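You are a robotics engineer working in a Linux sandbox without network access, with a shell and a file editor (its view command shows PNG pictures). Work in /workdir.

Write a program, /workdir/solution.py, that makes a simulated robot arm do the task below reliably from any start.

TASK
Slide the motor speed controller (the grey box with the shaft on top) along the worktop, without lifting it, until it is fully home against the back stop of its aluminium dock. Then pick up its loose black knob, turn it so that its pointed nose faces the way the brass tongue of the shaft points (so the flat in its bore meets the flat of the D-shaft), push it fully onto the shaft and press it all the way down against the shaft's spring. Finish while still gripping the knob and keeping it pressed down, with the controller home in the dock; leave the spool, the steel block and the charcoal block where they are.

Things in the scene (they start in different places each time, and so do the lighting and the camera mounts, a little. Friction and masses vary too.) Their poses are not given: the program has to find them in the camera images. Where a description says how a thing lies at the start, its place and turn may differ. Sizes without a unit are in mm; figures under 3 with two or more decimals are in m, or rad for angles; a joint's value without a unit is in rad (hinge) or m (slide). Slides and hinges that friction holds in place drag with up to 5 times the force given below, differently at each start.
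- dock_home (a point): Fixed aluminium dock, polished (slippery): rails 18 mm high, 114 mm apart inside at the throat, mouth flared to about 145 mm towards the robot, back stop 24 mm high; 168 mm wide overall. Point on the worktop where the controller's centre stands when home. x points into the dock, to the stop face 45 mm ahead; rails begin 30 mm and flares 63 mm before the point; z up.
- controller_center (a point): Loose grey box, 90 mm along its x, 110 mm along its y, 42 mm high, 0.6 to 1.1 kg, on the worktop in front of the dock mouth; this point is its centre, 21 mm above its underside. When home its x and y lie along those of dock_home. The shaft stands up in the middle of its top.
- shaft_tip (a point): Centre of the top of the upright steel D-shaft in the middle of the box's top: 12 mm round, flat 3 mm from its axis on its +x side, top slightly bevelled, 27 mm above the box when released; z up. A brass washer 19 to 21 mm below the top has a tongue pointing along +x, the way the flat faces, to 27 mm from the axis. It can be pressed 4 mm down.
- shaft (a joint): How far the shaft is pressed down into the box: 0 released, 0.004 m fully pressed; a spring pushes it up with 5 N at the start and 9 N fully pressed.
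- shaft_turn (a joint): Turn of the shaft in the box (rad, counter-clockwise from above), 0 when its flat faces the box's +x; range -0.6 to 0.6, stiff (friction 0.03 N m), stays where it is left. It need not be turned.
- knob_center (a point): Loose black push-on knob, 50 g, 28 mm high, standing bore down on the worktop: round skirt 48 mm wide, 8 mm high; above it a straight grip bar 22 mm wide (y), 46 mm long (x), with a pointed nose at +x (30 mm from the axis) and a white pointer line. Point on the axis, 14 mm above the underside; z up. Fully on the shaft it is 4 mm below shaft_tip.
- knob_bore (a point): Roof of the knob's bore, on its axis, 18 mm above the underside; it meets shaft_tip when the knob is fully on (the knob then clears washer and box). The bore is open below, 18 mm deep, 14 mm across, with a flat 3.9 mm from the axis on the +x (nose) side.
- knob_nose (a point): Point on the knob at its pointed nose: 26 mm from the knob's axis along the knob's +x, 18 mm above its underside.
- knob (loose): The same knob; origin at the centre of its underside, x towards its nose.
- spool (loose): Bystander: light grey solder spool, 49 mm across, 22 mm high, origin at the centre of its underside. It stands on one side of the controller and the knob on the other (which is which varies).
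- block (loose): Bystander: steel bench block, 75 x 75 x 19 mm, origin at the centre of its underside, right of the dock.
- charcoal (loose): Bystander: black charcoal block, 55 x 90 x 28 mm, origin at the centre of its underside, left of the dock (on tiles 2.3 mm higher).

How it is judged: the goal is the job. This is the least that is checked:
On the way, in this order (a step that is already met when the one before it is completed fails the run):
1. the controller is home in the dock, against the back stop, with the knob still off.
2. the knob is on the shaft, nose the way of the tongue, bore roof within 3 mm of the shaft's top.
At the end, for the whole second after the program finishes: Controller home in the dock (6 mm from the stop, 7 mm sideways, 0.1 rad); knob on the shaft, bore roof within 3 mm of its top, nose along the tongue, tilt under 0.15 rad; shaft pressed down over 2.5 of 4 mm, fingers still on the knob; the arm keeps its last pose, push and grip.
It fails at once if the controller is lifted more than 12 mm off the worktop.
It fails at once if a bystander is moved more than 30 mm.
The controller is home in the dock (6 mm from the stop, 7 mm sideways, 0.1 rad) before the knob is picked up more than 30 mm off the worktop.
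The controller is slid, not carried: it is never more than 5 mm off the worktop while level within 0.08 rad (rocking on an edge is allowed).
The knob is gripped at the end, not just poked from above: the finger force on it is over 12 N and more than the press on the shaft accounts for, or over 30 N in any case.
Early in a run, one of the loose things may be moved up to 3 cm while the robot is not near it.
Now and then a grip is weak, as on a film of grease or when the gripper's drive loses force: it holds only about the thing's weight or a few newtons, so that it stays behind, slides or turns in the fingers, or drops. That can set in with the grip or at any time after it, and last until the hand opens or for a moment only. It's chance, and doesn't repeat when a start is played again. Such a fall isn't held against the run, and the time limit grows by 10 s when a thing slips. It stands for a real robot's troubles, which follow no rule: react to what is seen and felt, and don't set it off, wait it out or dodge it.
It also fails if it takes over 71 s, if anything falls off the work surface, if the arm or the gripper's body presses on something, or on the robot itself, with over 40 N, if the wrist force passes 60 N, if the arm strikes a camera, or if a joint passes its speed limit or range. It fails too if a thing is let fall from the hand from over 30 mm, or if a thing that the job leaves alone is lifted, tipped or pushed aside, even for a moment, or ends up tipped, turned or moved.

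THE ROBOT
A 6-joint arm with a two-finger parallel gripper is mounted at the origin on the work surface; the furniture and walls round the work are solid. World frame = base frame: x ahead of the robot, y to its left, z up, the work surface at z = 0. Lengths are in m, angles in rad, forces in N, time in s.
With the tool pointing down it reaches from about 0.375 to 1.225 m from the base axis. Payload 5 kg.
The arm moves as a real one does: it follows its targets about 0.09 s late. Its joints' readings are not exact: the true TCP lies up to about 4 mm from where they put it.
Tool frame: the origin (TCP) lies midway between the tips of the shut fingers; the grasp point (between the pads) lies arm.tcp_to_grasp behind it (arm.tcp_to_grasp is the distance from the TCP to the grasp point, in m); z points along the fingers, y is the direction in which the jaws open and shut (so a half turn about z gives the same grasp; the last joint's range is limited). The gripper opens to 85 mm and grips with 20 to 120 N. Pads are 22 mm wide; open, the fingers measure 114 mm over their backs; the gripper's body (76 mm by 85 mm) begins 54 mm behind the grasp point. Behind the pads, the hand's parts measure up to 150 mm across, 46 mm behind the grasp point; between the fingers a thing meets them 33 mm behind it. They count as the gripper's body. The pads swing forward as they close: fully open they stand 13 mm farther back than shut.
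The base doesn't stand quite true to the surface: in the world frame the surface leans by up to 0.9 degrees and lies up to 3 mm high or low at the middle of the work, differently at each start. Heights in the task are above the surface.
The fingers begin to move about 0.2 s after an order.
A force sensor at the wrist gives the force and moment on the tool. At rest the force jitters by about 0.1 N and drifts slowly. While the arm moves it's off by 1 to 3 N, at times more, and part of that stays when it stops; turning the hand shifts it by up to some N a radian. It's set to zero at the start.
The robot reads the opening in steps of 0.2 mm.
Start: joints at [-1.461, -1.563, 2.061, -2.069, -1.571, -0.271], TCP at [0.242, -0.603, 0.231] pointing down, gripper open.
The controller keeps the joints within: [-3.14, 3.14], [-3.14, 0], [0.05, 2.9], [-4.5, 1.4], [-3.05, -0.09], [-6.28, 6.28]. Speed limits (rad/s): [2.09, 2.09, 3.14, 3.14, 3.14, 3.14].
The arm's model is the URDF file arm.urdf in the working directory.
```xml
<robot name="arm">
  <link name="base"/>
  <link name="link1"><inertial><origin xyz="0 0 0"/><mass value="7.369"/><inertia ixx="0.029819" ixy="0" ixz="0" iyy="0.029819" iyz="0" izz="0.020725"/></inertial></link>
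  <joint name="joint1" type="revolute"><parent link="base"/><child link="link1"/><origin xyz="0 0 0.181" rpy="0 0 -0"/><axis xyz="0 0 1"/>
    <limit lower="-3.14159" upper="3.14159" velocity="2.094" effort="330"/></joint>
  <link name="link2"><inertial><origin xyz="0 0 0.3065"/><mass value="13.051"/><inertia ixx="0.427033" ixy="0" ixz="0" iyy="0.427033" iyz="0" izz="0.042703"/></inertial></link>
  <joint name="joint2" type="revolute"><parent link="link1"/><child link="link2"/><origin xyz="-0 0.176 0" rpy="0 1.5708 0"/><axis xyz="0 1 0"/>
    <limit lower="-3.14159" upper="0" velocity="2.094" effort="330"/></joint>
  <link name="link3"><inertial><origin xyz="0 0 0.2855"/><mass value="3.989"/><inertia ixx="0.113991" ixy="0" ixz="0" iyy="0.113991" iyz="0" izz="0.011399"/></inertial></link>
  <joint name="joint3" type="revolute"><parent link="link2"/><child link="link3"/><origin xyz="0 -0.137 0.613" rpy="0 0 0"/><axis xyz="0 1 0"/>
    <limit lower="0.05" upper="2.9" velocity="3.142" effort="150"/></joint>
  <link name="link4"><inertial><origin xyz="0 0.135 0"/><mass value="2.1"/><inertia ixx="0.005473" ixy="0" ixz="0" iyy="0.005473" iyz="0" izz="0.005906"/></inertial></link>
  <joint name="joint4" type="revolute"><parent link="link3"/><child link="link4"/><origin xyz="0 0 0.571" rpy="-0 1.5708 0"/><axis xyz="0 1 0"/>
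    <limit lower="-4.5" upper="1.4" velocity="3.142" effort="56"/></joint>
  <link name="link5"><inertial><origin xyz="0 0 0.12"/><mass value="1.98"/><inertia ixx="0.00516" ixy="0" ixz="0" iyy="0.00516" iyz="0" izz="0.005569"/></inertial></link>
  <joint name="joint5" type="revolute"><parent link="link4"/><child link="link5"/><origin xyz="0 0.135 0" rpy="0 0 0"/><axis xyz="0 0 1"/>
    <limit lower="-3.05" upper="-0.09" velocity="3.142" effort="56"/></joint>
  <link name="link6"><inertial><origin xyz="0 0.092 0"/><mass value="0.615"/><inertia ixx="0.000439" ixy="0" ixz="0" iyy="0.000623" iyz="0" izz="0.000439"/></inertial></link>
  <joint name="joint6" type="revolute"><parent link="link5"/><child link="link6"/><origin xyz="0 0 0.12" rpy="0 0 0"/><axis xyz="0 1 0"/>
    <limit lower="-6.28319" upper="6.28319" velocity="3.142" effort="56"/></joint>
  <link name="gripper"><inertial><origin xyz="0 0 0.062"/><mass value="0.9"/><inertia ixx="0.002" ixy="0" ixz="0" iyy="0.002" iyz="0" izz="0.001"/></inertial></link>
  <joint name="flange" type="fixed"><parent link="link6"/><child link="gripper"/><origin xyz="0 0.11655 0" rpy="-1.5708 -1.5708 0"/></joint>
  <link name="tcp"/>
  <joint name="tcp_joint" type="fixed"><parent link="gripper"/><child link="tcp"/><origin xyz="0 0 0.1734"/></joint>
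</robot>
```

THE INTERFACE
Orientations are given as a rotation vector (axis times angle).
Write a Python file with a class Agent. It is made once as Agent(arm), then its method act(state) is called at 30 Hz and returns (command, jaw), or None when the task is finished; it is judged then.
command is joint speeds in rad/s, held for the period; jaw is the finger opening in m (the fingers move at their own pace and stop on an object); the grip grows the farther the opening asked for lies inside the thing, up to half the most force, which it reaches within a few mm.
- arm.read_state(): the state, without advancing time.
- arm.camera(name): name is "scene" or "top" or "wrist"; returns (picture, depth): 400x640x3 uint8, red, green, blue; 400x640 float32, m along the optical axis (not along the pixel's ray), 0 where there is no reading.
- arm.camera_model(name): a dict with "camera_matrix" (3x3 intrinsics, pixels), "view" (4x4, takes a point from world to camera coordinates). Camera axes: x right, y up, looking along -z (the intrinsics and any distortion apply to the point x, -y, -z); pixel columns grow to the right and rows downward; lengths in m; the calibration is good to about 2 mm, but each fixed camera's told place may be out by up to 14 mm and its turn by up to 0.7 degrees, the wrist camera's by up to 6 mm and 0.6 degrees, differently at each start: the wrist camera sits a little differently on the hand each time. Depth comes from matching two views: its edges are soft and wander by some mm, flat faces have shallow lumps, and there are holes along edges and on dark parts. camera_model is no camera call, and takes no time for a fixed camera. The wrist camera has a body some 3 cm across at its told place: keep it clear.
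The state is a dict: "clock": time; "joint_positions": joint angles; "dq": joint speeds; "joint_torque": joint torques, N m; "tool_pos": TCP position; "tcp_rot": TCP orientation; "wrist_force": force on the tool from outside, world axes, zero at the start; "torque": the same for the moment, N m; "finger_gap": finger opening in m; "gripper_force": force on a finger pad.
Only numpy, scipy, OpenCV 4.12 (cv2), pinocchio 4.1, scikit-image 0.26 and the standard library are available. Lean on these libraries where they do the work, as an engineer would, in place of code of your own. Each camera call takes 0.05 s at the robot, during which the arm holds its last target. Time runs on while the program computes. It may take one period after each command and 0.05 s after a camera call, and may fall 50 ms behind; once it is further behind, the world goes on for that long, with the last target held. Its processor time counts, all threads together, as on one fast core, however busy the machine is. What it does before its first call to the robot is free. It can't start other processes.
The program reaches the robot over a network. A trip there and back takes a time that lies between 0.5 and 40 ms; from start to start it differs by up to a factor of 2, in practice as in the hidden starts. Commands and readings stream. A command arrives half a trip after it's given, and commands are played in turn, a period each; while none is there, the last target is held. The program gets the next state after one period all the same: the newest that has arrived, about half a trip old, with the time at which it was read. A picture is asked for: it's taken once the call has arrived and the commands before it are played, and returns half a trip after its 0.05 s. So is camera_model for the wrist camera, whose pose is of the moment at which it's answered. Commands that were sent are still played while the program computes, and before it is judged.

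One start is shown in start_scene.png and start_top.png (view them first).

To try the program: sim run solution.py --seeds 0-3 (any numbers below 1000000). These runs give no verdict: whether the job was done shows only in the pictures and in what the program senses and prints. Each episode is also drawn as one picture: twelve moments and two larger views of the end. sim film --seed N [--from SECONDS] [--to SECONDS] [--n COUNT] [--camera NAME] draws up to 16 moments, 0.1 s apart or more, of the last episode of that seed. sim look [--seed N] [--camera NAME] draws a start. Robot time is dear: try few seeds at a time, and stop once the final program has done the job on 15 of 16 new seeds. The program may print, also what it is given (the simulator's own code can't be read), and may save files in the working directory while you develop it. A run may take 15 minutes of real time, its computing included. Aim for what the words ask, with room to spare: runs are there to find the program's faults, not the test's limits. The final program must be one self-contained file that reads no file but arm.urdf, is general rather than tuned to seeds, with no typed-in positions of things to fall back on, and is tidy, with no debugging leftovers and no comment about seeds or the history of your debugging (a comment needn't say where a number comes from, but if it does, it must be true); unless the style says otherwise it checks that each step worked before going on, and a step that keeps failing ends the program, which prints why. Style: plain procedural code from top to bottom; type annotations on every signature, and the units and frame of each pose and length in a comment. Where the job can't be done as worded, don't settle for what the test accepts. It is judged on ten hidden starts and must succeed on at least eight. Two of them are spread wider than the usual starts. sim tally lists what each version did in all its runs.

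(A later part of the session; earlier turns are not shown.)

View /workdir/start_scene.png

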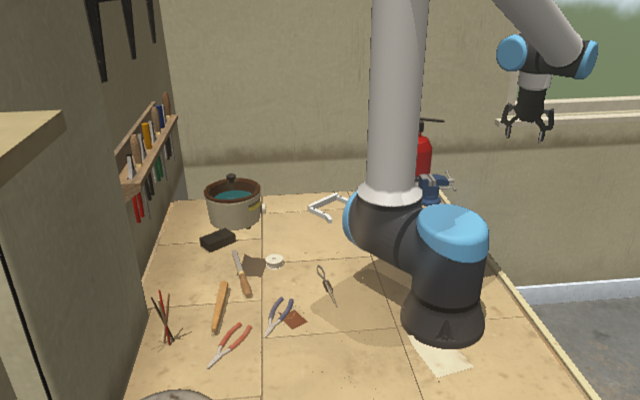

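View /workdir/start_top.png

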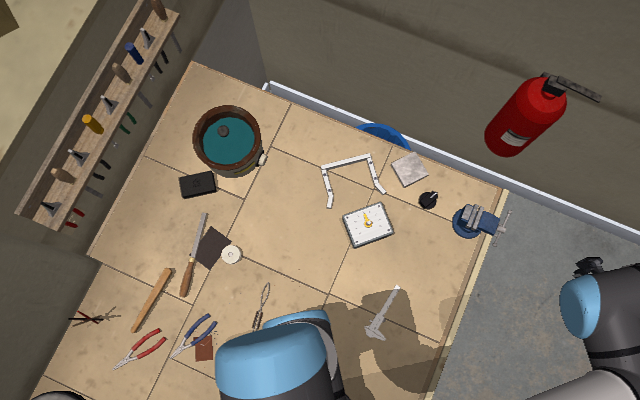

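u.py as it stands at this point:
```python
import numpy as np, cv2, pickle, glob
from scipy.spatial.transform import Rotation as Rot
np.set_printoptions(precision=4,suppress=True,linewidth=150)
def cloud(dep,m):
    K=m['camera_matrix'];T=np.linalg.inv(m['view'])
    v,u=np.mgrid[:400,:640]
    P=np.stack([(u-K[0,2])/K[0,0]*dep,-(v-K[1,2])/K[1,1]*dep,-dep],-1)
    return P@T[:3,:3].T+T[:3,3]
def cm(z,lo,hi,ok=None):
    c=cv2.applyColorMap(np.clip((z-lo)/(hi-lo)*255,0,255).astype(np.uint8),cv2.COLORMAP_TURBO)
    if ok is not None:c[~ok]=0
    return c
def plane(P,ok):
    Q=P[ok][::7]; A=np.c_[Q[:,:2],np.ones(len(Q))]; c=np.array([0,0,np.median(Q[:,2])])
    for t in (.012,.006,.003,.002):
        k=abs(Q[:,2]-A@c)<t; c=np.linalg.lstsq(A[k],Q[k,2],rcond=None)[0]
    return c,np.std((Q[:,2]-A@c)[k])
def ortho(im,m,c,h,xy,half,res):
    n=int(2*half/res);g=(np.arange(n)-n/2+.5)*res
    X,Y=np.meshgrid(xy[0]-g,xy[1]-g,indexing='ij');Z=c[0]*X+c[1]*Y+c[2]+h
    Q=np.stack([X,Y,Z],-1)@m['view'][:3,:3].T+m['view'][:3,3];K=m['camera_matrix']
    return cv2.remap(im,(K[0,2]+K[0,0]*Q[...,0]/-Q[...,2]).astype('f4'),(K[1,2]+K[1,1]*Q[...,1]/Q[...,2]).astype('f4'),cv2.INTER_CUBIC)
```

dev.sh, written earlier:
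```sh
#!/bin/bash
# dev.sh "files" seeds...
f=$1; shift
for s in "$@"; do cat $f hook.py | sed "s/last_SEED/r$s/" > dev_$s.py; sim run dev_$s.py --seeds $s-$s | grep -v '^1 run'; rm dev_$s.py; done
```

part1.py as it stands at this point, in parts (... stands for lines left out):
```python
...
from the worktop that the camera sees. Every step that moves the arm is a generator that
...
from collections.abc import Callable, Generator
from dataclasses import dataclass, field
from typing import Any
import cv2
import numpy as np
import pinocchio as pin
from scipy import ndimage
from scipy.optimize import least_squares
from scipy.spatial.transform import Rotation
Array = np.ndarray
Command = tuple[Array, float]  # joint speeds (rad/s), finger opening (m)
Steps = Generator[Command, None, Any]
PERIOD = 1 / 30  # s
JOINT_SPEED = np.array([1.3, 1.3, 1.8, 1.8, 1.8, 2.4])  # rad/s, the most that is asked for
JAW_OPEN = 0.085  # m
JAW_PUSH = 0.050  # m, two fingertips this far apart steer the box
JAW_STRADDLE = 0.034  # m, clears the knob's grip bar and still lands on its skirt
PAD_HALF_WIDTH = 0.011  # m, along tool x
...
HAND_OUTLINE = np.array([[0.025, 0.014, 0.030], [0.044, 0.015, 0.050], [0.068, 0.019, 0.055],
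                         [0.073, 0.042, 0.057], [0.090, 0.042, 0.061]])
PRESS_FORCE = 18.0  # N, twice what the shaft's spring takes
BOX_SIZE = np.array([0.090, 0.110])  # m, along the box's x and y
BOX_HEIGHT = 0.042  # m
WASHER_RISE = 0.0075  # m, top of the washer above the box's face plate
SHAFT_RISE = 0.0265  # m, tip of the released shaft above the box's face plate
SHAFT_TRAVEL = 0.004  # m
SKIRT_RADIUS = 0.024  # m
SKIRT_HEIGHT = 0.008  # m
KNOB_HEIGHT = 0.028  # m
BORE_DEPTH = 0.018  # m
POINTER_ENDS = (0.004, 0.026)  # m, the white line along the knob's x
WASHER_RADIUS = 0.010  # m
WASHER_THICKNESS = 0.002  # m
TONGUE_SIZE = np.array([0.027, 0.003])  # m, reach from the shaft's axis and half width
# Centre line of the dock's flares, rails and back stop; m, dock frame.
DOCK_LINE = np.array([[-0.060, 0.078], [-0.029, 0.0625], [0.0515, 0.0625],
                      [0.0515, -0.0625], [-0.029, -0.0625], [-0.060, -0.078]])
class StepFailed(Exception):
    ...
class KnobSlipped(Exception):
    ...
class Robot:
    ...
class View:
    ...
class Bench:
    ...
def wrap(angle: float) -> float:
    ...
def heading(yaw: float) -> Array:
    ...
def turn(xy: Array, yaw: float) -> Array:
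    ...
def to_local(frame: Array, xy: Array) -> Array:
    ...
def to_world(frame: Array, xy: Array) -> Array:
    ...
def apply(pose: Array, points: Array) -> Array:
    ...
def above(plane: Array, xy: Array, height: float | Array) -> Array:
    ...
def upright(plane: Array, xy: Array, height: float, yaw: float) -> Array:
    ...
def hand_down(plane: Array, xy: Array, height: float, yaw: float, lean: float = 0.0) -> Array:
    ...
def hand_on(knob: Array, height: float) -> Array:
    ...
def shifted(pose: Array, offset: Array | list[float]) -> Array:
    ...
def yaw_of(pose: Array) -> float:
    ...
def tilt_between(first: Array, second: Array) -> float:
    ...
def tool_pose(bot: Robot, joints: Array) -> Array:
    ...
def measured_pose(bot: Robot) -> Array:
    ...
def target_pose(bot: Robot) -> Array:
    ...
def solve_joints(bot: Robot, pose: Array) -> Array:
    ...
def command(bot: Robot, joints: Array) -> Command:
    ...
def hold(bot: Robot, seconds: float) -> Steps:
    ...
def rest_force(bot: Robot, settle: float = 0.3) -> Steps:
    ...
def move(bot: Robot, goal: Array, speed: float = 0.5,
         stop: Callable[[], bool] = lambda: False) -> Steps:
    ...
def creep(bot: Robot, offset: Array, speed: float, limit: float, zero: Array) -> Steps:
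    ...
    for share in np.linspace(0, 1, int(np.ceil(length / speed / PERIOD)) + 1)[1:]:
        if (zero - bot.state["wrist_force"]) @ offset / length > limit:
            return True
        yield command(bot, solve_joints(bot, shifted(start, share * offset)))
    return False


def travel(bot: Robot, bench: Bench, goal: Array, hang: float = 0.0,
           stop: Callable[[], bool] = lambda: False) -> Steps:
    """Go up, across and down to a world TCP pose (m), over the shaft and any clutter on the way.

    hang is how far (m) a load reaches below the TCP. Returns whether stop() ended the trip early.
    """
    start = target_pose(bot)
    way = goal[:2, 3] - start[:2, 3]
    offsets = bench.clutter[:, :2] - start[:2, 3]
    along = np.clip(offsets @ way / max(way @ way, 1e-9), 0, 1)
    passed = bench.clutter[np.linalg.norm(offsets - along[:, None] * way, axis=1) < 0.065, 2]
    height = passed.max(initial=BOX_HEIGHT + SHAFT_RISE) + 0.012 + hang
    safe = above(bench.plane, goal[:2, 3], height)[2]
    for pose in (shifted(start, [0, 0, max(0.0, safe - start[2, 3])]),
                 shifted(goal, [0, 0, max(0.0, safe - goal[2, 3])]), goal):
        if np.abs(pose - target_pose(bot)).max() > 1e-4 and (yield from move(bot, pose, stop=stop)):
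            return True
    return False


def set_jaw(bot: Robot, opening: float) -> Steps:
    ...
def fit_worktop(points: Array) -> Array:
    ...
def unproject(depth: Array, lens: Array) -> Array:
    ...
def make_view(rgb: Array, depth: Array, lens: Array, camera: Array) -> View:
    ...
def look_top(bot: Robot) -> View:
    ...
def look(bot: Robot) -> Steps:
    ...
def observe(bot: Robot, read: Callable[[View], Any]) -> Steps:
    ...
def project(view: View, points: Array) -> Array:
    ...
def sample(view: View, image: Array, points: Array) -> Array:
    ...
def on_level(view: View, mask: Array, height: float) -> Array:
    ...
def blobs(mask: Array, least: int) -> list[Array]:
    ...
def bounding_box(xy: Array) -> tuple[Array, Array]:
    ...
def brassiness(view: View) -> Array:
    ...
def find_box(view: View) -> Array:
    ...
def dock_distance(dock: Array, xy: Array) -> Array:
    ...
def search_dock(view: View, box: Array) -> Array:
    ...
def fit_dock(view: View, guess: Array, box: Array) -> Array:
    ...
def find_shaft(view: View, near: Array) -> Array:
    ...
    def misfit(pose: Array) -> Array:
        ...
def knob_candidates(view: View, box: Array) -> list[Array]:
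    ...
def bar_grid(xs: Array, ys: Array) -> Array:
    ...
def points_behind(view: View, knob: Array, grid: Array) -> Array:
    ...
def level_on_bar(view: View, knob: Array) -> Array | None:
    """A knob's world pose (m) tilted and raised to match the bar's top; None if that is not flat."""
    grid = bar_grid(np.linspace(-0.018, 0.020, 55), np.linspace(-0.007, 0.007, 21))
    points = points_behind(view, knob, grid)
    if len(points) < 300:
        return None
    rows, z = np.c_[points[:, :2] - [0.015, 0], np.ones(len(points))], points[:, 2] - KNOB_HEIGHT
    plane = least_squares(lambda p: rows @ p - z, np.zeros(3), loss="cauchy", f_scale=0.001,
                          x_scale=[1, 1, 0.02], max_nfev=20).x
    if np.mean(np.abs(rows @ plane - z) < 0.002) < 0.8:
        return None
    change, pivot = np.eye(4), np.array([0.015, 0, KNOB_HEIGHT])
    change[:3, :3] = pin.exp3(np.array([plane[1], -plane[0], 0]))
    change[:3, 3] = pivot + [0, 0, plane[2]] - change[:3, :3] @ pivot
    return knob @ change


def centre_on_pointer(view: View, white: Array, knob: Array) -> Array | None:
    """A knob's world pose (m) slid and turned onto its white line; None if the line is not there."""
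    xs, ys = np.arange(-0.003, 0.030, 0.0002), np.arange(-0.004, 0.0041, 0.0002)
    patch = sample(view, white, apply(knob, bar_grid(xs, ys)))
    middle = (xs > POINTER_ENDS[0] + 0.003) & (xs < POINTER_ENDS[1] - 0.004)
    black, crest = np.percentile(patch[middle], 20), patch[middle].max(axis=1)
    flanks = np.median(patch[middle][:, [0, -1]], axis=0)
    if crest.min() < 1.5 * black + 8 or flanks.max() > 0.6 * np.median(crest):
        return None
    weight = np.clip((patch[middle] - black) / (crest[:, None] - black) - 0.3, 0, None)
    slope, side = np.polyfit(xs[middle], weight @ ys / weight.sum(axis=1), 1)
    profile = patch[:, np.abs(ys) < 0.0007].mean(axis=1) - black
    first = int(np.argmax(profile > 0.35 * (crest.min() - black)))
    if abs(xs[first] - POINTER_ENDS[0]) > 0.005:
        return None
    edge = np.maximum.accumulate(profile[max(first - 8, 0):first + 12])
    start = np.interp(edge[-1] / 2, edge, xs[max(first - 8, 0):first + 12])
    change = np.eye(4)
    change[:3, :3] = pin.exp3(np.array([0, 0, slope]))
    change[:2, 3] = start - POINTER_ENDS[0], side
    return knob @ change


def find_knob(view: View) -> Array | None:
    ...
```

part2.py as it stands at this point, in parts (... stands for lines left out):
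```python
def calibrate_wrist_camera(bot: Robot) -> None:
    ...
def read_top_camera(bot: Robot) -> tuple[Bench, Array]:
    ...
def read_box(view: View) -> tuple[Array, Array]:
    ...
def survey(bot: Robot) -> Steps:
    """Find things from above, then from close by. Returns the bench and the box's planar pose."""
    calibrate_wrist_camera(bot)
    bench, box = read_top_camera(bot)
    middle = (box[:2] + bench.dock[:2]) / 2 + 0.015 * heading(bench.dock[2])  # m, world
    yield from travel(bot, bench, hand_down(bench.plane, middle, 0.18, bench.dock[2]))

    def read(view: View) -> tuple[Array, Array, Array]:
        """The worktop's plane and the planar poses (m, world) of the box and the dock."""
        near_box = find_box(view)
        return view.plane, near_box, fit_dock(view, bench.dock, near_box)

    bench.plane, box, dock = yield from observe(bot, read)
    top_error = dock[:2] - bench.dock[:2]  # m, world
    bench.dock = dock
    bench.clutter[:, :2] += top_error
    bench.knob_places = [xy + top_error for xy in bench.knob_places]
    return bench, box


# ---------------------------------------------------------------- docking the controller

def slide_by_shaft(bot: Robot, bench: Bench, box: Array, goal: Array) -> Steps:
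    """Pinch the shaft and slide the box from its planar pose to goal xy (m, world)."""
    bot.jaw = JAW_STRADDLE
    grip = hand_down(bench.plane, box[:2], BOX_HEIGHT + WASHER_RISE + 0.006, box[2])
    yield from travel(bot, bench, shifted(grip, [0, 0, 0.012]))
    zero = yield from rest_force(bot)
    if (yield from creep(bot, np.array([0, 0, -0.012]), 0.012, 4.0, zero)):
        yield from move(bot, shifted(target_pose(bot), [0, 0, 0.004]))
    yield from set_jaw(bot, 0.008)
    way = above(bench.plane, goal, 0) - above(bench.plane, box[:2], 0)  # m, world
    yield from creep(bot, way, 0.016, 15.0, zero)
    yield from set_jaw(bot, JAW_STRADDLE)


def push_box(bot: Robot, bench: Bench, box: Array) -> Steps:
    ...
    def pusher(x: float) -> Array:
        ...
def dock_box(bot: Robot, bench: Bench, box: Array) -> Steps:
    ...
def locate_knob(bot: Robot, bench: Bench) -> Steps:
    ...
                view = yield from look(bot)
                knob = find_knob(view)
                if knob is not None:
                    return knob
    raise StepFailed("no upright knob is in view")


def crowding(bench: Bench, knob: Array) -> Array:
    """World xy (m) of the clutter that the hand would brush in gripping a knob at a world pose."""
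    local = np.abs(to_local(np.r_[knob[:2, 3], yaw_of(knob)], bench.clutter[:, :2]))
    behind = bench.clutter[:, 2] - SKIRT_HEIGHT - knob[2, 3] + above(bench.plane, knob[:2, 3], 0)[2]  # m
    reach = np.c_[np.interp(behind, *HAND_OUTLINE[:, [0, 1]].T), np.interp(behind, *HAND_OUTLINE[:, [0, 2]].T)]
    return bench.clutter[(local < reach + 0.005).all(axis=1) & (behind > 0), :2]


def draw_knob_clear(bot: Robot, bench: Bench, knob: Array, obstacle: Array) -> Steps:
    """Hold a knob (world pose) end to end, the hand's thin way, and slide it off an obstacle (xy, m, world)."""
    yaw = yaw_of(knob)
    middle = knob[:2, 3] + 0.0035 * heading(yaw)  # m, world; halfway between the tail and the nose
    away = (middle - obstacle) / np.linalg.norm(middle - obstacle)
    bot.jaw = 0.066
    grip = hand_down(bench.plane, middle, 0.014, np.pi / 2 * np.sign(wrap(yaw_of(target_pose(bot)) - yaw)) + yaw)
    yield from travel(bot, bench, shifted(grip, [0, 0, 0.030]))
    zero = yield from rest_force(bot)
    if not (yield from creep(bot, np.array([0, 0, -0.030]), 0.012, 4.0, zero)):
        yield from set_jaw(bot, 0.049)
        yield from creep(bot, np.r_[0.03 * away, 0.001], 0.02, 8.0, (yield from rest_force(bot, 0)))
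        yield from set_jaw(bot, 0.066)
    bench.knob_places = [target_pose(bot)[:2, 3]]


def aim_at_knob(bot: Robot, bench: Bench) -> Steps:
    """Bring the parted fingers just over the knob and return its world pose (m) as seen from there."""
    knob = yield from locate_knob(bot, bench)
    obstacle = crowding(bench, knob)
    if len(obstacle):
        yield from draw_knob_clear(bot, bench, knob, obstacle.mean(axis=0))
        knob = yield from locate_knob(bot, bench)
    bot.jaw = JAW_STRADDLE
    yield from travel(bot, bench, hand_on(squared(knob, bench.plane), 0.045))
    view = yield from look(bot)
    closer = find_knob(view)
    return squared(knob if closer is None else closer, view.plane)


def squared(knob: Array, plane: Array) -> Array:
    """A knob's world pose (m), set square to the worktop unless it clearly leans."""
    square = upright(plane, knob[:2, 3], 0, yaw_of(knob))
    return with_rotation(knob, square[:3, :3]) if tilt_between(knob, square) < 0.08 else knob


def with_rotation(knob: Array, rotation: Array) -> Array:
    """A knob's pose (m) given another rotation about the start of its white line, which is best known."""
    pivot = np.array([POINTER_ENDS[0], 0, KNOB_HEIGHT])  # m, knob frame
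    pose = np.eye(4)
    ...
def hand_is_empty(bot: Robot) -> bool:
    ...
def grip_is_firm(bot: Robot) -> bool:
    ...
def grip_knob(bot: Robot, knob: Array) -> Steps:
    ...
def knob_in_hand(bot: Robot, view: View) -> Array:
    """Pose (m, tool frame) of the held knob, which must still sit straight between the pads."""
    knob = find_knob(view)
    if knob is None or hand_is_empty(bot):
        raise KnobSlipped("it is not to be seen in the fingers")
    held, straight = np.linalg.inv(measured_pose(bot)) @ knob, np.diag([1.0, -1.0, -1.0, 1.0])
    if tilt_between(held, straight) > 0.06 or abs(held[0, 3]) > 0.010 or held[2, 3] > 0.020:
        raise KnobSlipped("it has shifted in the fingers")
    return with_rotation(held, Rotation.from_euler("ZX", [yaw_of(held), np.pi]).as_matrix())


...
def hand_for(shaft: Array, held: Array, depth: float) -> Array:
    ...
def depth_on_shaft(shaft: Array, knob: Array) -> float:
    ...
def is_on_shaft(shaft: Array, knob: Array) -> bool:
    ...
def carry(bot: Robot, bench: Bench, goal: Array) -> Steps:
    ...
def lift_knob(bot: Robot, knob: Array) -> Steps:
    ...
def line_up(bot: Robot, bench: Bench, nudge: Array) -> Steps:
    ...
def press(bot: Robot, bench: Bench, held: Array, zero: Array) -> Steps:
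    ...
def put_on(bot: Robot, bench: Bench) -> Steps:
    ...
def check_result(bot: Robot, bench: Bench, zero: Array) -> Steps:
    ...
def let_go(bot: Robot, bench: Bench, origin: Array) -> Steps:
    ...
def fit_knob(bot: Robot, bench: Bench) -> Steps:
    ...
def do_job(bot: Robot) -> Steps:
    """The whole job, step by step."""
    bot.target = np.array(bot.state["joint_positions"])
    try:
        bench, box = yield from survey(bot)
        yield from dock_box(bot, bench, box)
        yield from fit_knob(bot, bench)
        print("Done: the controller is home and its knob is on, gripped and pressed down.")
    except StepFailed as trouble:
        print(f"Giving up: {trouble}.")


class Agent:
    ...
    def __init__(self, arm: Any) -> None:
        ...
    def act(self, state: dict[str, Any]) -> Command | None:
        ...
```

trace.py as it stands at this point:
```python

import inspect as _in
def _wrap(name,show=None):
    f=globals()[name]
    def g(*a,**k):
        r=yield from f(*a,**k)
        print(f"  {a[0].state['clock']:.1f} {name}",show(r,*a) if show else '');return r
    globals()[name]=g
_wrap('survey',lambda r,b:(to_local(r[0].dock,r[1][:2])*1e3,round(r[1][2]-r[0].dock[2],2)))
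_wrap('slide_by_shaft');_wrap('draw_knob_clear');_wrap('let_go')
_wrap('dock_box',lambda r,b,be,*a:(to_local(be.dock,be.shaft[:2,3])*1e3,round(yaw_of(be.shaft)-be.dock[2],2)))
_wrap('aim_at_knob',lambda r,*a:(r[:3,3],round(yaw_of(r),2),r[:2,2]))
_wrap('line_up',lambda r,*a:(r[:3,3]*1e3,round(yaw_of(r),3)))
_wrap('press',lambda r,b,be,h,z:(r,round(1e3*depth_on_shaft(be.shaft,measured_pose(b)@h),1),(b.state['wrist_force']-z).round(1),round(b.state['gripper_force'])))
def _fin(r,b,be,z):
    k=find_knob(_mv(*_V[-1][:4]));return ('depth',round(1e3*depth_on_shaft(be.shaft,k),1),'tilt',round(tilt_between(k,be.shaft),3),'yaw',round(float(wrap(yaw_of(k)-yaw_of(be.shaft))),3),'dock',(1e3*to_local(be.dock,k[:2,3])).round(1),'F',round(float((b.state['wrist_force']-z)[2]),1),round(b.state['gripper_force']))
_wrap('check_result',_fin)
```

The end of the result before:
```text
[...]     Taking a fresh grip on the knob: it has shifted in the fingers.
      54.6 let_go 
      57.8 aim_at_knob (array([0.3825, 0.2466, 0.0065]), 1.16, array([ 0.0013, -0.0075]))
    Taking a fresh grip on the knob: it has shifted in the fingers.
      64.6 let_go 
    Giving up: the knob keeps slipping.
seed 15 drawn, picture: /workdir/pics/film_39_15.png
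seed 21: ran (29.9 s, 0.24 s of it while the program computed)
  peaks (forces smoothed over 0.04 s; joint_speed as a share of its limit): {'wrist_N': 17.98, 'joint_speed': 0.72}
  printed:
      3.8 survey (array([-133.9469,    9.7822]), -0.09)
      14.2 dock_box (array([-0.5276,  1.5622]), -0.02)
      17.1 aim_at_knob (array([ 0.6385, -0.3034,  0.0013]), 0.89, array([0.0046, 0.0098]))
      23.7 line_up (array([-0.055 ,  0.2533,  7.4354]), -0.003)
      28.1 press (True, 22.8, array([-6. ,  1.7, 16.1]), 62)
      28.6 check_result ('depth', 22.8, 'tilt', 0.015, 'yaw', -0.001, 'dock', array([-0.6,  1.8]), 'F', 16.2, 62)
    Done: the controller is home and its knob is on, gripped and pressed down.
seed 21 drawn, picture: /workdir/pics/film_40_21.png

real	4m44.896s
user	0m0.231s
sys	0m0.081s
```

```bash
cd /workdir; cat > a6.py <<'E'
import sys
from part1 import *
import pickle
from u import cm
np.set_printoptions(precision=3,suppress=True,linewidth=150)
o=[]
for s in map(int,sys.argv[1:]):
    V,S,TR=pickle.load(open(f'd/r{s}.pkl','rb'))
    for i,w in enumerate(V):
        if w[6]>.03 or not i: continue
        v=make_view(*w[:4]);k=find_knob(v)
        if k is None: print(s,i,None);continue
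        h=np.linalg.inv(w[4])@k;print(s,i,round(w[5],1),h[:3,3]*1e3,h[:2,2],apply(h,np.array([.004,0,.028]))*1e3)
        if s==15 and len(o)<3:
            z=apply(np.linalg.inv(w[4]),v.points)[...,2]
            o.append(cv2.resize(np.vstack([(255*(w[0][200:330,300:450,::-1]/255)**.6).astype('u1'),cm(np.nan_to_num(-z),.017,.029,w[1]>0)[200:330,300:450]]),None,fx=3,fy=3))
if o:cv2.imwrite('pics/m.png',np.hstack(o))
E
python3 a6.py 15 14 17 23 12 2 8 21 0 9 20
```

View /workdir/pics/m.png

```text
15 5 22.5 [ 2.065 -0.153  4.395] [-0.071  0.003] [  4.071  -0.073 -23.818]
15 8 32.3 [ 2.022 -0.328  4.434] [-0.072  0.009] [  3.986  -0.074 -23.781]
15 11 42.2 [1.96  0.074 4.386] [-0.069 -0.006] [  4.013  -0.076 -23.823]
15 14 52.1 [ 2.749 -0.262  4.252] [-0.074  0.007] [  4.654  -0.069 -23.967]
15 17 62.0 [ 2.68  -0.203  4.313] [-0.074  0.004] [  4.609  -0.077 -23.905]
14 5 22.6 [-0.005 -0.109  7.459] [-0.004  0.012] [  3.875   0.161 -20.556]
14 6 25.9 [-0.078 -0.611  7.392] [-0.003  0.02 ] [  3.829  -0.028 -20.615]
14 7 26.7 [-0.184 -0.362  7.446] [-0.     0.013] [  3.802   0.007 -20.553]
14 8 31.6 [-0.173 -0.473  7.391] [-0.002  0.017] [  3.781   0.005 -20.611]
17 5 21.5 [ 0.215 -0.121  4.812] [-0.006  0.005] [  4.048   0.047 -23.21 ]
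17 6 23.6 [0.037 0.057 4.817] [-0.001 -0.002] [  4.022   0.035 -23.185]
17 7 24.4 [ 0.15  -0.438  4.827] [-0.004  0.016] [  4.044   0.042 -23.184]
17 8 29.3 [ 0.128 -0.189  4.734] [-0.001  0.006] [  4.1    0.01 -23.27]
23 5 20.0 [0.55  0.127 3.092] [-0.003 -0.001] [  4.459   0.107 -24.921]
23 6 21.6 [ 0.485 -0.249  3.043] [-0.005  0.013] [  4.338   0.116 -24.975]
23 7 22.4 [0.324 0.135 3.093] [-0.001 -0.001] [  4.295   0.13  -24.911]
23 8 27.5 [0.252 0.115 3.014] [-0.002  0.   ] [  4.186   0.121 -24.996]
12 5 21.9 [ 0.071 -0.504  5.181] [-0.004  0.019] [  3.955   0.047 -22.83 ]
12 6 24.6 [ 0.02  -0.026  5.186] [-0.007  0.003] [  3.81    0.058 -22.843]
12 7 25.4 [-0.05  -0.057  5.209] [-0.006  0.005] [  3.781   0.072 -22.815]
12 8 30.4 [-0.109 -0.489  5.137] [-0.003  0.018] [  3.81   0.03 -22.87]
2 5 21.9 [ 0.068 -0.434  9.6  ] [-0.004  0.018] [  3.958   0.069 -18.411]
2 6 24.2 [ 0.353 -0.329  9.563] [-0.003  0.01 ] [  4.271   0.004 -18.447]
2 7 25.0 [-0.081 -0.411  9.593] [0.003 0.022] [  4.013   0.188 -18.387]
2 8 30.1 [0.019 0.073 9.575] [-0.     0.005] [  4.013   0.184 -18.426]
8 5 19.0 [0.162 0.235 7.48 ] [-0.007 -0.   ] [  3.968   0.233 -20.547]
8 6 20.8 [0.087 0.385 7.451] [-0.004 -0.006] [  3.983   0.238 -20.563]
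8 7 21.6 [0.027 0.095 7.467] [-0.003  0.005] [  3.94    0.237 -20.545]
8 8 26.7 [ 0.013 -0.07   7.401] [-0.001  0.01 ] [  3.989   0.223 -20.601]
21 5 20.7 [ 0.059 -0.011  7.448] [-0.006  0.009] [  3.881   0.208 -20.576]
21 6 22.6 [-0.025 -0.177  7.421] [-0.001  0.02 ] [  3.946   0.34  -20.578]
21 7 23.5 [-0.044 -0.186  7.434] [-0.     0.016] [  3.945   0.243 -20.565]
21 8 28.5 [-0.093 -0.204  7.368] [-0.001  0.015] [  3.869   0.203 -20.635]
0 5 21.2 [-0.085 -0.73   7.643] [-0.003  0.024] [  3.845  -0.079 -20.36 ]
0 6 23.3 [-0.084 -0.372  7.591] [-0.001  0.011] [  3.884  -0.091 -20.412]
0 7 24.2 [-0.121 -0.396  7.628] [-0.001  0.012] [  3.841  -0.088 -20.375]
0 8 29.1 [-0.14  -0.434  7.512] [0.002 0.013] [  3.905  -0.08  -20.48 ]
9 5 21.9 [ 0.129 -0.017  7.483] [-0.002  0.004] [  4.078   0.091 -20.524]
9 6 24.7 [0.106 0.262 7.452] [-0.004 -0.004] [  3.984   0.146 -20.565]
9 7 25.5 [0.689 0.028 7.496] [-0.     0.004] [  4.681   0.145 -20.505]
9 8 30.7 [ 0.537 -0.058  7.412] [-0.001  0.006] [  4.501   0.111 -20.593]
20 8 31.5 [ 0.325 -0.205  7.156] [-0.006  0.01 ] [  4.161   0.07  -20.865]
20 9 33.7 [ 0.216 -0.299  7.105] [-0.004  0.014] [  4.114   0.071 -20.907]
20 10 34.6 [ 0.265 -0.16   7.138] [-0.006  0.008] [  4.107   0.065 -20.883]
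20 11 39.5 [0.19  0.024 7.106] [-0.003  0.002] [  4.093   0.07  -20.908]
```

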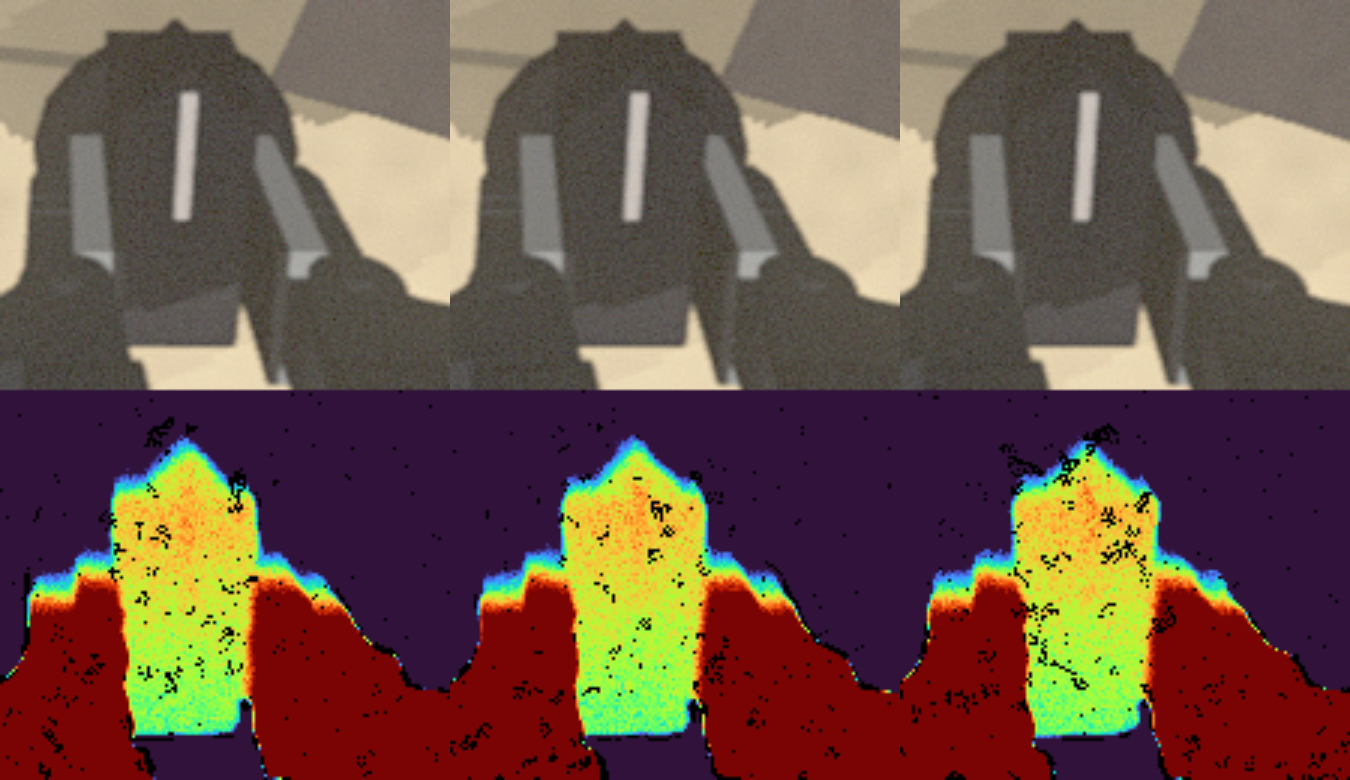

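```bash
cd /workdir; cat > ed.py <<'E'
def edit(f,*pairs):
    s=open(f).read()
    for a,b in pairs:
        assert s.count(a)==1,a
        s=s.replace(a,b)
    open(f,'w').write(s)
E
python3 - <<'E'
from ed import edit
s=open('part1.py').read()
a=s[s.index("    profile = patch[:, np.abs(ys) < 0.0007]"):s.index("    return knob @ change\n\n\ndef find_knob")]
edit('part1.py',(a,'''    profile = patch[:, np.abs(ys) < 0.0007].mean(axis=1) - black
    least = 0.35 * (crest.min() - black)
    rear = rising_edge(xs, profile, least) - POINTER_ENDS[0]
    front = rising_edge(xs[::-1], profile[::-1], least) - POINTER_ENDS[1]
    if abs(rear) > 0.005:
        return None
    change = np.eye(4)
    change[:3, :3] = pin.exp3(np.array([0, 0, slope]))
    # Seen from behind, the front end runs into the worktop; then only the rear end counts.
    change[:2, 3] = (rear + front) / 2 if abs(front - rear) < 0.0012 else rear, side
'''),
("POINTER_ENDS = (0.004, 0.026)  # m, the white line along the knob's x","POINTER_ENDS = (0.004, 0.0263)  # m, the white line along the knob's x, as the camera sees it"),
("def centre_on_pointer(",'''def rising_edge(places: Array, profile: Array, least: float) -> float:
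    """The place (m) at which a brightness profile is halfway up its first rise past least."""
    first = int(np.argmax(profile > least))
    near = slice(max(first - 8, 0), first + 12)
    climb = np.maximum.accumulate(profile[near])
    return float(np.interp(climb[-1] / 2, climb, places[near]))


def centre_on_pointer('''))
edit('part2.py',("tilt_between(knob, square) < 0.08","tilt_between(knob, square) < 0.04"),
('''    held, straight = np.linalg.inv(measured_pose(bot)) @ knob, np.diag([1.0, -1.0, -1.0, 1.0])
    if tilt_between(held, straight) > 0.06 or abs(held[0, 3]) > 0.010 or held[2, 3] > 0.020:
        raise KnobSlipped("it has shifted in the fingers")
    return with_rotation(held, Rotation.from_euler("ZX", [yaw_of(held), np.pi]).as_matrix())
''','''    held = np.linalg.inv(measured_pose(bot)) @ knob
    yaw, pitch, roll = Rotation.from_matrix(held[:3, :3] * [1, -1, -1]).as_euler("ZYX")
    if abs(pitch) > 0.2 or abs(roll) > 0.1 or abs(held[0, 3]) > 0.012 or held[2, 3] > 0.018:
        raise KnobSlipped("it has shifted in the fingers")
    # The pads set the roll better than the camera can read it off the narrow bar.
    return with_rotation(held, Rotation.from_euler("ZYX", [yaw, pitch, np.pi]).as_matrix())
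'''))
E
python3 a6.py 9 15 2 | cut -c1-110
cat > probe.py <<'E'

def press(bot,bench,held,zero):
    yield from creep(bot,-0.012*bench.shaft[:3,2],.01,4,zero)
    c=target_pose(bot);out=[]
    for d in ([0,1],[0,-1],[1,0],[-1,0]):
        z=yield from rest_force(bot);u=bench.shaft[:3,:2]@d
        hit=yield from creep(bot,.0025*u,.0012,1.2,z)
        out.append(round(float((measured_pose(bot)[:3,3]-c[:3,3])@u*1e3),2));yield from move(bot,c)
    print('probe +y -y +x -x',out);raise StepFailed('probe')
E
./dev.sh "part1.py part2.py probe.py trace.py" 15 23 8
python3 -c "
import pickle,glob,numpy as np
for f in glob.glob('d/r*.pkl'):
  V,S,T=pickle.load(open(f,'rb'));g=np.array([s[0]['gripper_force'] for s in S]);j=np.array([s[2] for s in S]);k=np.convolve(j==0,np.ones(22))[:len(j)]==22
  print(f,g[k].min().round() if k.any() else None,end='; ')"
```

```text
9 5 21.9 [0.17  0.005 7.481] [-0.     0.003] [  4.156   0.09  -20.521]
9 6 24.7 [0.183 0.21  7.466] [-0.004 -0.002] [  4.068   0.149 -20.55 ]
9 7 25.5 [ 0.47  -0.099  7.482] [-0.002  0.009] [  4.411   0.142 -20.526]
9 8 30.7 [0.409 0.111 7.42 ] [-0.003  0.   ] [  4.331   0.112 -20.591]
15 5 22.5 [ 2.1   -0.183  4.392] [-0.072  0.004] [  4.084  -0.078 -23.822]
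15 8 32.3 [ 2.061 -0.303  4.429] [-0.072  0.008] [  4.026  -0.075 -23.786]
15 11 42.2 [1.979 0.025 4.381] [-0.069 -0.004] [  4.029  -0.078 -23.829]
15 14 52.1 [ 2.75  -0.227  4.25 ] [-0.074  0.005] [  4.658  -0.069 -23.969]
15 17 62.0 [ 2.667 -0.195  4.316] [-0.073  0.004] [  4.607  -0.078 -23.901]
2 5 21.9 [ 0.215 -0.366  9.609] [-0.003  0.016] [  4.126   0.077 -18.4  ]
2 6 24.2 [ 0.384 -0.256  9.574] [-0.004  0.008] [  4.285   0.003 -18.438]
2 7 25.0 [-0.02  -0.445  9.577] [0.003 0.023] [  4.066   0.181 -18.403]
2 8 30.1 [0.125 0.137 9.575] [-0.001  0.002] [  4.091   0.184 -18.43 ]
seed 15: ran (35.98 s, 0.14 s of it while the program computed)
  peaks (forces smoothed over 0.04 s; joint_speed as a share of its limit): {'wrist_N': 23.26, 'joint_speed': 0.74}
  printed:
      4.0 survey (array([-141.6832,   -5.2897]), -0.07)
      15.3 dock_box (array([0.9919, 0.158 ]), 0.07)
      18.4 aim_at_knob (array([0.3832, 0.2476, 0.0062]), 1.17, array([-0.0363, -0.0642]))
      25.8 line_up (array([ 0.5928, -0.0172,  4.1583]), 0.001)
    probe +y -y +x -x [0.85, 2.14, 1.45, 0.61]
    Giving up: probe.
seed 15 drawn, picture: /workdir/pics/film_41_15.png
seed 23: ran (32.81 s, 0.12 s of it while the program computed)
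  peaks (forces smoothed over 0.04 s; joint_speed as a share of its limit): {'wrist_N': 19.88, 'joint_speed': 0.46}
  printed:
      2.4 survey (array([-132.6905,    7.1597]), -0.06)
      13.3 dock_box (array([0.2064, 1.2142]), -0.48)
      15.7 aim_at_knob (array([0.5358, 0.0522, 0.0067]), 0.2, array([-0.0045,  0.0117]))
      22.6 line_up (array([0.4267, 0.1121, 3.0393]), 0.002)
    probe +y -y +x -x [1.57, 1.37, 1.22, 0.93]
    Giving up: probe.
seed 23 drawn, picture: /workdir/pics/film_42_23.png
seed 8: ran (32.14 s, 0.22 s of it while the program computed)
  peaks (forces smoothed over 0.04 s; joint_speed as a share of its limit): {'wrist_N': 19.91, 'joint_speed': 0.41}
  printed:
      2.3 survey (array([-129.3077,   -2.2785]), -0.03)
      12.9 dock_box (array([0.0387, 1.9582]), -0.31)
      15.4 aim_at_knob (array([ 0.5036, -0.2889,  0.    ]), -0.06, array([0.0032, 0.0086]))
      21.9 line_up (array([-0.0163,  0.2234,  7.4447]), 0.002)
    probe +y -y +x -x [1.68, 1.23, 0.79, 1.31]
    Giving up: probe.
seed 8 drawn, picture: /workdir/pics/film_43_8.png
d/r14.pkl 60.0; d/r20.pkl 59.0; d/r2.pkl 59.0; d/r23.pkl 59.0; d/r15.pkl 60.0; d/r6.pkl 59.0; d/r21.pkl 60.0; d/r17.pkl 59.0; d/r12.pkl 59.0; d/r8.pkl 59.0; d/r9.pkl 60.0; d/r11.pkl 59.0; d/r0.pkl 59.0;
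```

```bash
cd /workdir; python3 - <<'E'
from ed import edit
s=open('part1.py').read()
a=s[s.index('    way = goal[:2, 3] - start[:2, 3]'):s.index('    for pose in (shifted(start, [0, 0, max')]
edit('part1.py',(a,'''    safe = above(bench.plane, goal[:2, 3], clear_height(bench, start[:2, 3], goal[:2, 3]) + hang)[2]  # m, world z
'''),('def travel(','''def clear_height(bench: Bench, start: Array, end: Array) -> float:
    """Height (m) at which the fingers clear the shaft and the clutter from start to end (xy, m, world)."""
    way, offsets = end - start, bench.clutter[:, :2] - start
    along = np.clip(offsets @ way / max(way @ way, 1e-9), 0, 1)
    passed = bench.clutter[np.linalg.norm(offsets - along[:, None] * way, axis=1) < 0.065, 2]
    return passed.max(initial=BOX_HEIGHT + SHAFT_RISE) + 0.012


def travel('''))
s=open('part2.py').read()
a=s[s.index('def slide_by_shaft'):s.index('def crowding')]
b=s[s.index('def draw_knob_clear'):s.index('def squared')]
edit('part2.py',(a,'''def course(dock: Array, box: Array, x: float) -> Array:
    """Planar pose (m, world) planned for the box at dock x (m) on its way home from its planar pose."""
    x0, y0 = to_local(dock, box[:2])  # m, dock frame
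    lined_up = max(-0.085, x0 + 0.020)  # m, dock x from which the box runs straight
    share = np.clip((lined_up - x) / (lined_up - x0), 0, 1)
    return np.r_[to_world(dock, [x, share * y0]), dock[2] + share * wrap(box[2] - dock[2])]


def enters_mouth(dock: Array, box: Array) -> bool:
    """Whether a push from the box's planar pose (m, world) keeps its front corners inside the flares."""
    x0, y0 = to_local(dock, box[:2])  # m, dock frame
    front = np.array([[0.5, 0.5], [0.5, -0.5]]) * BOX_SIZE  # m, box frame
    corners = np.vstack([to_local(dock, to_world(course(dock, box, x), front)) for x in np.linspace(x0, 0, 50)])
    return abs(y0) < 0.016 and np.abs(corners[corners[:, 0] > -0.068, 1]).max() < 0.066


def slide_by_shaft(bot: Robot, bench: Bench, box: Array, goal: Array) -> Steps:
    """Pinch the shaft and slide the box from its planar pose to goal xy; returns its new xy (m, world)."""
    bot.jaw = JAW_STRADDLE
    yield from travel(bot, bench, hand_down(bench.plane, box[:2], BOX_HEIGHT + WASHER_RISE + 0.014, box[2]))
    zero = yield from rest_force(bot)
    if (yield from creep(bot, np.array([0, 0, -0.009]), 0.008, 4.0, zero)):
        yield from move(bot, shifted(target_pose(bot), [0, 0, 0.004]))
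    yield from set_jaw(bot, 0.008)
    yield from creep(bot, above(bench.plane, goal, 0) - above(bench.plane, box[:2], 0), 0.016, 15.0, zero)
    yield from set_jaw(bot, JAW_STRADDLE)
    return target_pose(bot)[:2, 3]


def push_box(bot: Robot, bench: Bench, box: Array) -> Steps:
    """Push the box from its planar pose into the dock until it is stopped; returns its new xy (m, world)."""

    def pusher(x: float) -> Array:
        """World TCP pose (m) that touches the box's back when its centre is at dock x (m)."""
        pose = course(bench.dock, box, x)
        back = to_world(pose, [-BOX_SIZE[0] / 2 - PAD_HALF_WIDTH, 0])
        return hand_down(bench.plane, back, 0.016, pose[2], lean=0.05)

    start = to_local(bench.dock, box[:2])[0] - 0.012  # m, dock frame
    yield from travel(bot, bench, pusher(start))
    zero = yield from rest_force(bot)
    x = start
    while x < 0.010 and (zero - bot.state["wrist_force"])[:2] @ heading(bench.dock[2]) < 13.0:
        # The arm is stiff: go slowly wherever the box may meet a flare, the throat or the stop.
        x += PERIOD * (0.005 if x > -0.006 else 0.016 if -0.116 < x < -0.062 else 0.035)
        yield command(bot, solve_joints(bot, pusher(x)))
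    yield from move(bot, pusher(x - 0.008))
    return course(bench.dock, box, x)[:2]


def dock_box(bot: Robot, bench: Bench, place: Array) -> Steps:
    """Get the box from near xy (m, world) home against the stop, and see that it is."""
    yaw = bench.dock[2]
    for tries_left in range(5, -1, -1):
        bot.jaw = JAW_PUSH
        yield from travel(bot, bench, hand_down(bench.plane, place - 0.050 * heading(yaw), 0.11, yaw))
        box, bench.shaft = yield from observe(bot, read_box)
        (x, y), skew = to_local(bench.dock, box[:2]), abs(wrap(box[2] - yaw))  # m, dock frame
        if x > -0.003 and abs(y) < 0.005 and skew < 0.07:
            lid = to_world(box, (np.mgrid[-0.5:0.5:15j, -0.5:0.5:15j].reshape(2, -1).T * BOX_SIZE))
            bench.clutter = np.vstack([bench.clutter, np.c_[lid, np.full(len(lid), BOX_HEIGHT)]])
            return
        if not tries_left:
            break
        if enters_mouth(bench.dock, box):
            place = yield from push_box(bot, bench, box)
        else:
            run_up = to_world(bench.dock, [min(x, -0.130 - 0.05 * skew), 0])  # m, world
            place = yield from slide_by_shaft(bot, bench, box, run_up)
    raise StepFailed("the controller does not go home in the dock")


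# ---------------------------------------------------------------- picking up the knob

def locate_knob(bot: Robot, bench: Bench) -> Steps:
    """Look over the places where the knob may be and return its world pose (m)."""
    bot.jaw = JAW_OPEN
    for height, yaw in ((0.11, bench.dock[2]), (0.17, bench.dock[2] + 1.0)):
        for place in bench.knob_places[:3]:
            xy = place - 0.035 * heading(yaw)  # m, world
            yield from travel(bot, bench, hand_down(bench.plane, xy, max(height, clear_height(bench, xy, xy)), yaw))
            for _ in range(2):
                knob = find_knob((yield from look(bot)))
                if knob is not None:
                    bench.knob_places = [knob[:2, 3]]
                    return knob
    raise StepFailed("no upright knob is in view")


'''),(b,'''def draw_knob_clear(bot: Robot, bench: Bench, knob: Array, obstacle: Array) -> Steps:
    """Hold a knob (world pose) end to end, the hand's thin way, and slide it from an obstacle (xy, m, world)."""
    across = pin.exp3(np.array([0, 0, np.copysign(np.pi / 2, wrap(yaw_of(knob) - yaw_of(target_pose(bot))))]))
    over = shifted(hand_on(knob, 0.040), 0.0035 * knob[:3, 0])  # halfway between the tail and the nose
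    over[:3, :3] = over[:3, :3] @ across
    away = (knob[:2, 3] - obstacle) / np.linalg.norm(knob[:2, 3] - obstacle)
    bot.jaw = 0.066
    yield from travel(bot, bench, over)
    zero = yield from rest_force(bot)
    if not (yield from creep(bot, -0.026 * knob[:3, 2], 0.012, 4.0, zero)):
        yield from set_jaw(bot, 0.049)
        yield from creep(bot, np.r_[0.03 * away, 0.001], 0.02, 4.0, (yield from rest_force(bot, 0)))
        yield from set_jaw(bot, 0.066)
    yield from move(bot, shifted(target_pose(bot), [0, 0, 0.08]))
    bench.knob_places = [target_pose(bot)[:2, 3]]


def aim_at_knob(bot: Robot, bench: Bench) -> Steps:
    """Bring the parted fingers just over the knob and return its world pose (m) as seen from there."""
    for _ in range(3):
        knob = squared((yield from locate_knob(bot, bench)), bench.plane)
        obstacle = crowding(bench, knob)
        if len(obstacle):
            yield from draw_knob_clear(bot, bench, knob, obstacle.mean(axis=0))
            continue
        bot.jaw = JAW_STRADDLE
        yield from travel(bot, bench, hand_on(knob, 0.045))
        view = yield from look(bot)
        closer = find_knob(view)
        if closer is not None and np.linalg.norm(closer[:3, 3] - knob[:3, 3]) < 0.006:
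            return squared(closer, view.plane)
    raise StepFailed("the hand cannot get at the knob")


'''),
('''Returns the bench and the box's planar pose."""''','''Returns the bench and the box's xy (m, world)."""'''),
('''for xy in bench.knob_places]
    return bench, box''','''for xy in bench.knob_places]
    return bench, box[:2]'''),
('''bench, box = yield from survey(bot)
        yield from dock_box(bot, bench, box)''','''bench, box_place = yield from survey(bot)
        yield from dock_box(bot, bench, box_place)'''))
edit('trace.py',("(to_local(r[0].dock,r[1][:2])*1e3,round(r[1][2]-r[0].dock[2],2))","to_local(r[0].dock,r[1][:2])*1e3"),("_wrap('slide_by_shaft');","_wrap('slide_by_shaft');_wrap('push_box',lambda r,b,be,x:(to_local(be.dock,x[:2])*1e3,round(x[2]-be.dock[2],2),to_local(be.dock,r)*1e3));"))
import pickle,numpy as np
V,S,T=pickle.load(open('d/r15.pkl','rb'))
for s in S[:120:10]:print(round(s[0]['clock'],2),s[1].round(2),s[0]['tool_pos'].round(3))
E
cat > fA.py <<'E'

# box off-centre and skewed; then knob stays behind at the first lift
_db=dock_box
def dock_box(bot,bench,place):
    box=np.r_[place,bench.dock[2]]
    p=yield from slide_by_shaft(bot,bench,box,to_world(bench.dock,[-.14,.025]))
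    bot.jaw=0;P=lambda x:hand_down(bench.plane,to_world(bench.dock,[x,.025-.04]),.016,bench.dock[2],.05)
    yield from move(bot,shifted(target_pose(bot),[0,0,.04])) if False else hold(bot,0)
    bot.jaw=.034;yield from move(bot,shifted(target_pose(bot),[0,0,.04]));bot.jaw=0
    yield from travel(bot,bench,P(-.21));yield from move(bot,P(-.172),.03);yield from move(bot,P(-.19))
    yield from _db(bot,bench,p)
_lk=lift_knob;_n=[0]
def lift_knob(bot,knob):
    _n[0]+=1
    if _n[0]==1:
        yield from set_jaw(bot,.026);yield from move(bot,shifted(target_pose(bot),[0,0,.03]));bot.jaw=0
    yield from _lk(bot,knob)
E
cat > fB.py <<'E'

# first try misses by 2.5 mm; on the second the knob is let onto the shaft
_lu=line_up;_n=[0]
def line_up(bot,bench,nudge):
    _n[0]+=1
    h=yield from _lu(bot,bench,nudge+(np.array([.001,.0025,0]) if _n[0]==1 else 0))
    if _n[0]==2:
        yield from set_jaw(bot,.026);yield from set_jaw(bot,0)
    return h
E
cat > fC.py <<'E'

# the knob leaves the fingers on the way
_c=carry;_n=[0]
def carry(bot,bench,goal):
    _n[0]+=1
    for i,c in enumerate(_c(bot,bench,goal)):
        if _n[0]==1: bot.jaw=.03 if DROP<i<DROP+8 else 0.
        yield c
DROP=24
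E
./dev.sh "part1.py part2.py fA.py trace.py" 5; ./dev.sh "part1.py part2.py fB.py trace.py" 15;./dev.sh "part1.py part2.py fC.py trace.py" 3
```

```text
0.0 [0. 0. 0. 0. 0. 0.] [ 0.242 -0.603  0.231]
0.54 [-1.46 -1.6   2.   -1.97 -1.57 -0.27] [ 0.242 -0.603  0.263]
0.88 [-1.46 -1.63  1.94 -1.88 -1.57 -0.27] [ 0.242 -0.604  0.325]
1.21 [-1.41 -1.68  1.99 -1.88 -1.57 -0.32] [ 0.257 -0.578  0.327]
1.54 [-1.26 -1.78  2.07 -1.86 -1.57 -0.42] [ 0.311 -0.49   0.328]
1.88 [-1.01 -1.86  2.13 -1.83 -1.56 -0.48] [ 0.39  -0.361  0.328]
2.21 [-0.71 -1.85  2.12 -1.83 -1.56 -0.5 ] [ 0.474 -0.223  0.327]
2.54 [-0.49 -1.79  2.08 -1.85 -1.56 -0.51] [ 0.54  -0.114  0.327]
2.88 [-0.41 -1.76  2.05 -1.85 -1.56 -0.51] [ 0.573 -0.06   0.327]
3.21 [-0.41 -1.72  2.13 -1.97 -1.56 -0.51] [ 0.575 -0.057  0.294]
3.54 [-0.41 -1.65  2.22 -2.13 -1.56 -0.51] [ 0.575 -0.057  0.206]
3.88 [-0.41 -1.64  2.23 -2.15 -1.56 -0.51] [ 0.575 -0.057  0.186]
seed 5: ran (53.4 s, 0.19 s of it while the program computed)
  peaks (forces smoothed over 0.04 s; joint_speed as a share of its limit): {'wrist_N': 19.98, 'joint_speed': 0.72}
  printed:
      3.5 survey [-143.9463   -3.5944]
      9.1 slide_by_shaft 
      20.2 slide_by_shaft 
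      30.2 push_box (array([-135.8143,   -0.0785]), 0.12, array([ 0.8524, -0.    ]))
      31.5 dock_box (array([-0.1441,  0.2074]), 0.37)
      34.1 aim_at_knob (array([ 0.4181, -0.1945, -0.0069]), -0.92, array([-0.0021, -0.0096]))
    Taking a fresh grip on the knob: it is not to be seen in the fingers.
      38.9 let_go 
      41.4 aim_at_knob (array([ 0.4187, -0.1951, -0.0069]), -0.91, array([-0.0021, -0.0097]))
      47.2 line_up (array([ 0.1677, -0.0032, 11.8688]), -0.001)
      51.6 press (True, 22.6, array([-5.2,  1.6, 16. ]), 61)
      52.1 check_result ('depth', 22.6, 'tilt', 0.012, 'yaw', -0.0, 'dock', array([-0.2,  0.4]), 'F', 16.2, 61)
    Done: the controller is home and its knob is on, gripped and pressed down.
seed 5 drawn, picture: /workdir/pics/film_44_5.png
seed 15: ran (34.09 s, 0.23 s of it while the program computed)
  peaks (forces smoothed over 0.04 s; joint_speed as a share of its limit): {'wrist_N': 23.9, 'joint_speed': 0.74}
  printed:
      4.0 survey [-141.1248   -5.6685]
      14.7 push_box (array([-143.0706,   -5.2853]), -0.07, array([ 3.1294, -0.    ]))
      15.9 dock_box (array([0.8345, 0.2306]), 0.07)
      19.1 aim_at_knob (array([0.3831, 0.2478, 0.0062]), 1.17, array([-0.0317, -0.0698]))
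      26.5 line_up (array([ 0.4004, -0.0398,  3.9786]), 0.002)
      32.3 press (True, 23.1, array([-11. ,  -4.8,  15.9]), 62)
      32.8 check_result ('depth', 23.0, 'tilt', 0.013, 'yaw', 0.001, 'dock', array([1.8, 2.6]), 'F', 15.8, 62)
    Done: the controller is home and its knob is on, gripped and pressed down.
seed 15 drawn, picture: /workdir/pics/film_45_15.png
seed 3: ran (41.21 s, 0.14 s of it while the program computed)
  peaks (forces smoothed over 0.04 s; joint_speed as a share of its limit): {'wrist_N': 17.9, 'joint_speed': 0.74}
  printed:
      3.9 survey [-142.0927   -6.6547]
      14.1 push_box (array([-142.7755,   -6.6621]), 0.05, array([0.8911, 0.    ]))
      15.3 dock_box (array([-1.0025,  0.0713]), -0.36)
      20.4 aim_at_knob (array([ 0.5243, -0.2861, -0.003 ]), 0.88, array([-0.0122, -0.0042]))
    Taking a fresh grip on the knob: it slid out of the fingers.
      26.5 let_go 
      28.7 aim_at_knob (array([ 0.5397, -0.1627,  0.0072]), 0.08, array([-0.0867, -0.4265]))
      35.1 line_up (array([ 0.0627, -0.0336,  6.4342]), -0.002)
      39.4 press (True, 22.4, array([-6.3,  0.8, 15.7]), 64)
      39.9 check_result ('depth', 22.4, 'tilt', 0.001, 'yaw', 0.001, 'dock', array([-0.3,  0.1]), 'F', 15.6, 64)
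    Done: the controller is home and its knob is on, gripped and pressed down.
seed 3 drawn, picture: /workdir/pics/film_46_3.png
```

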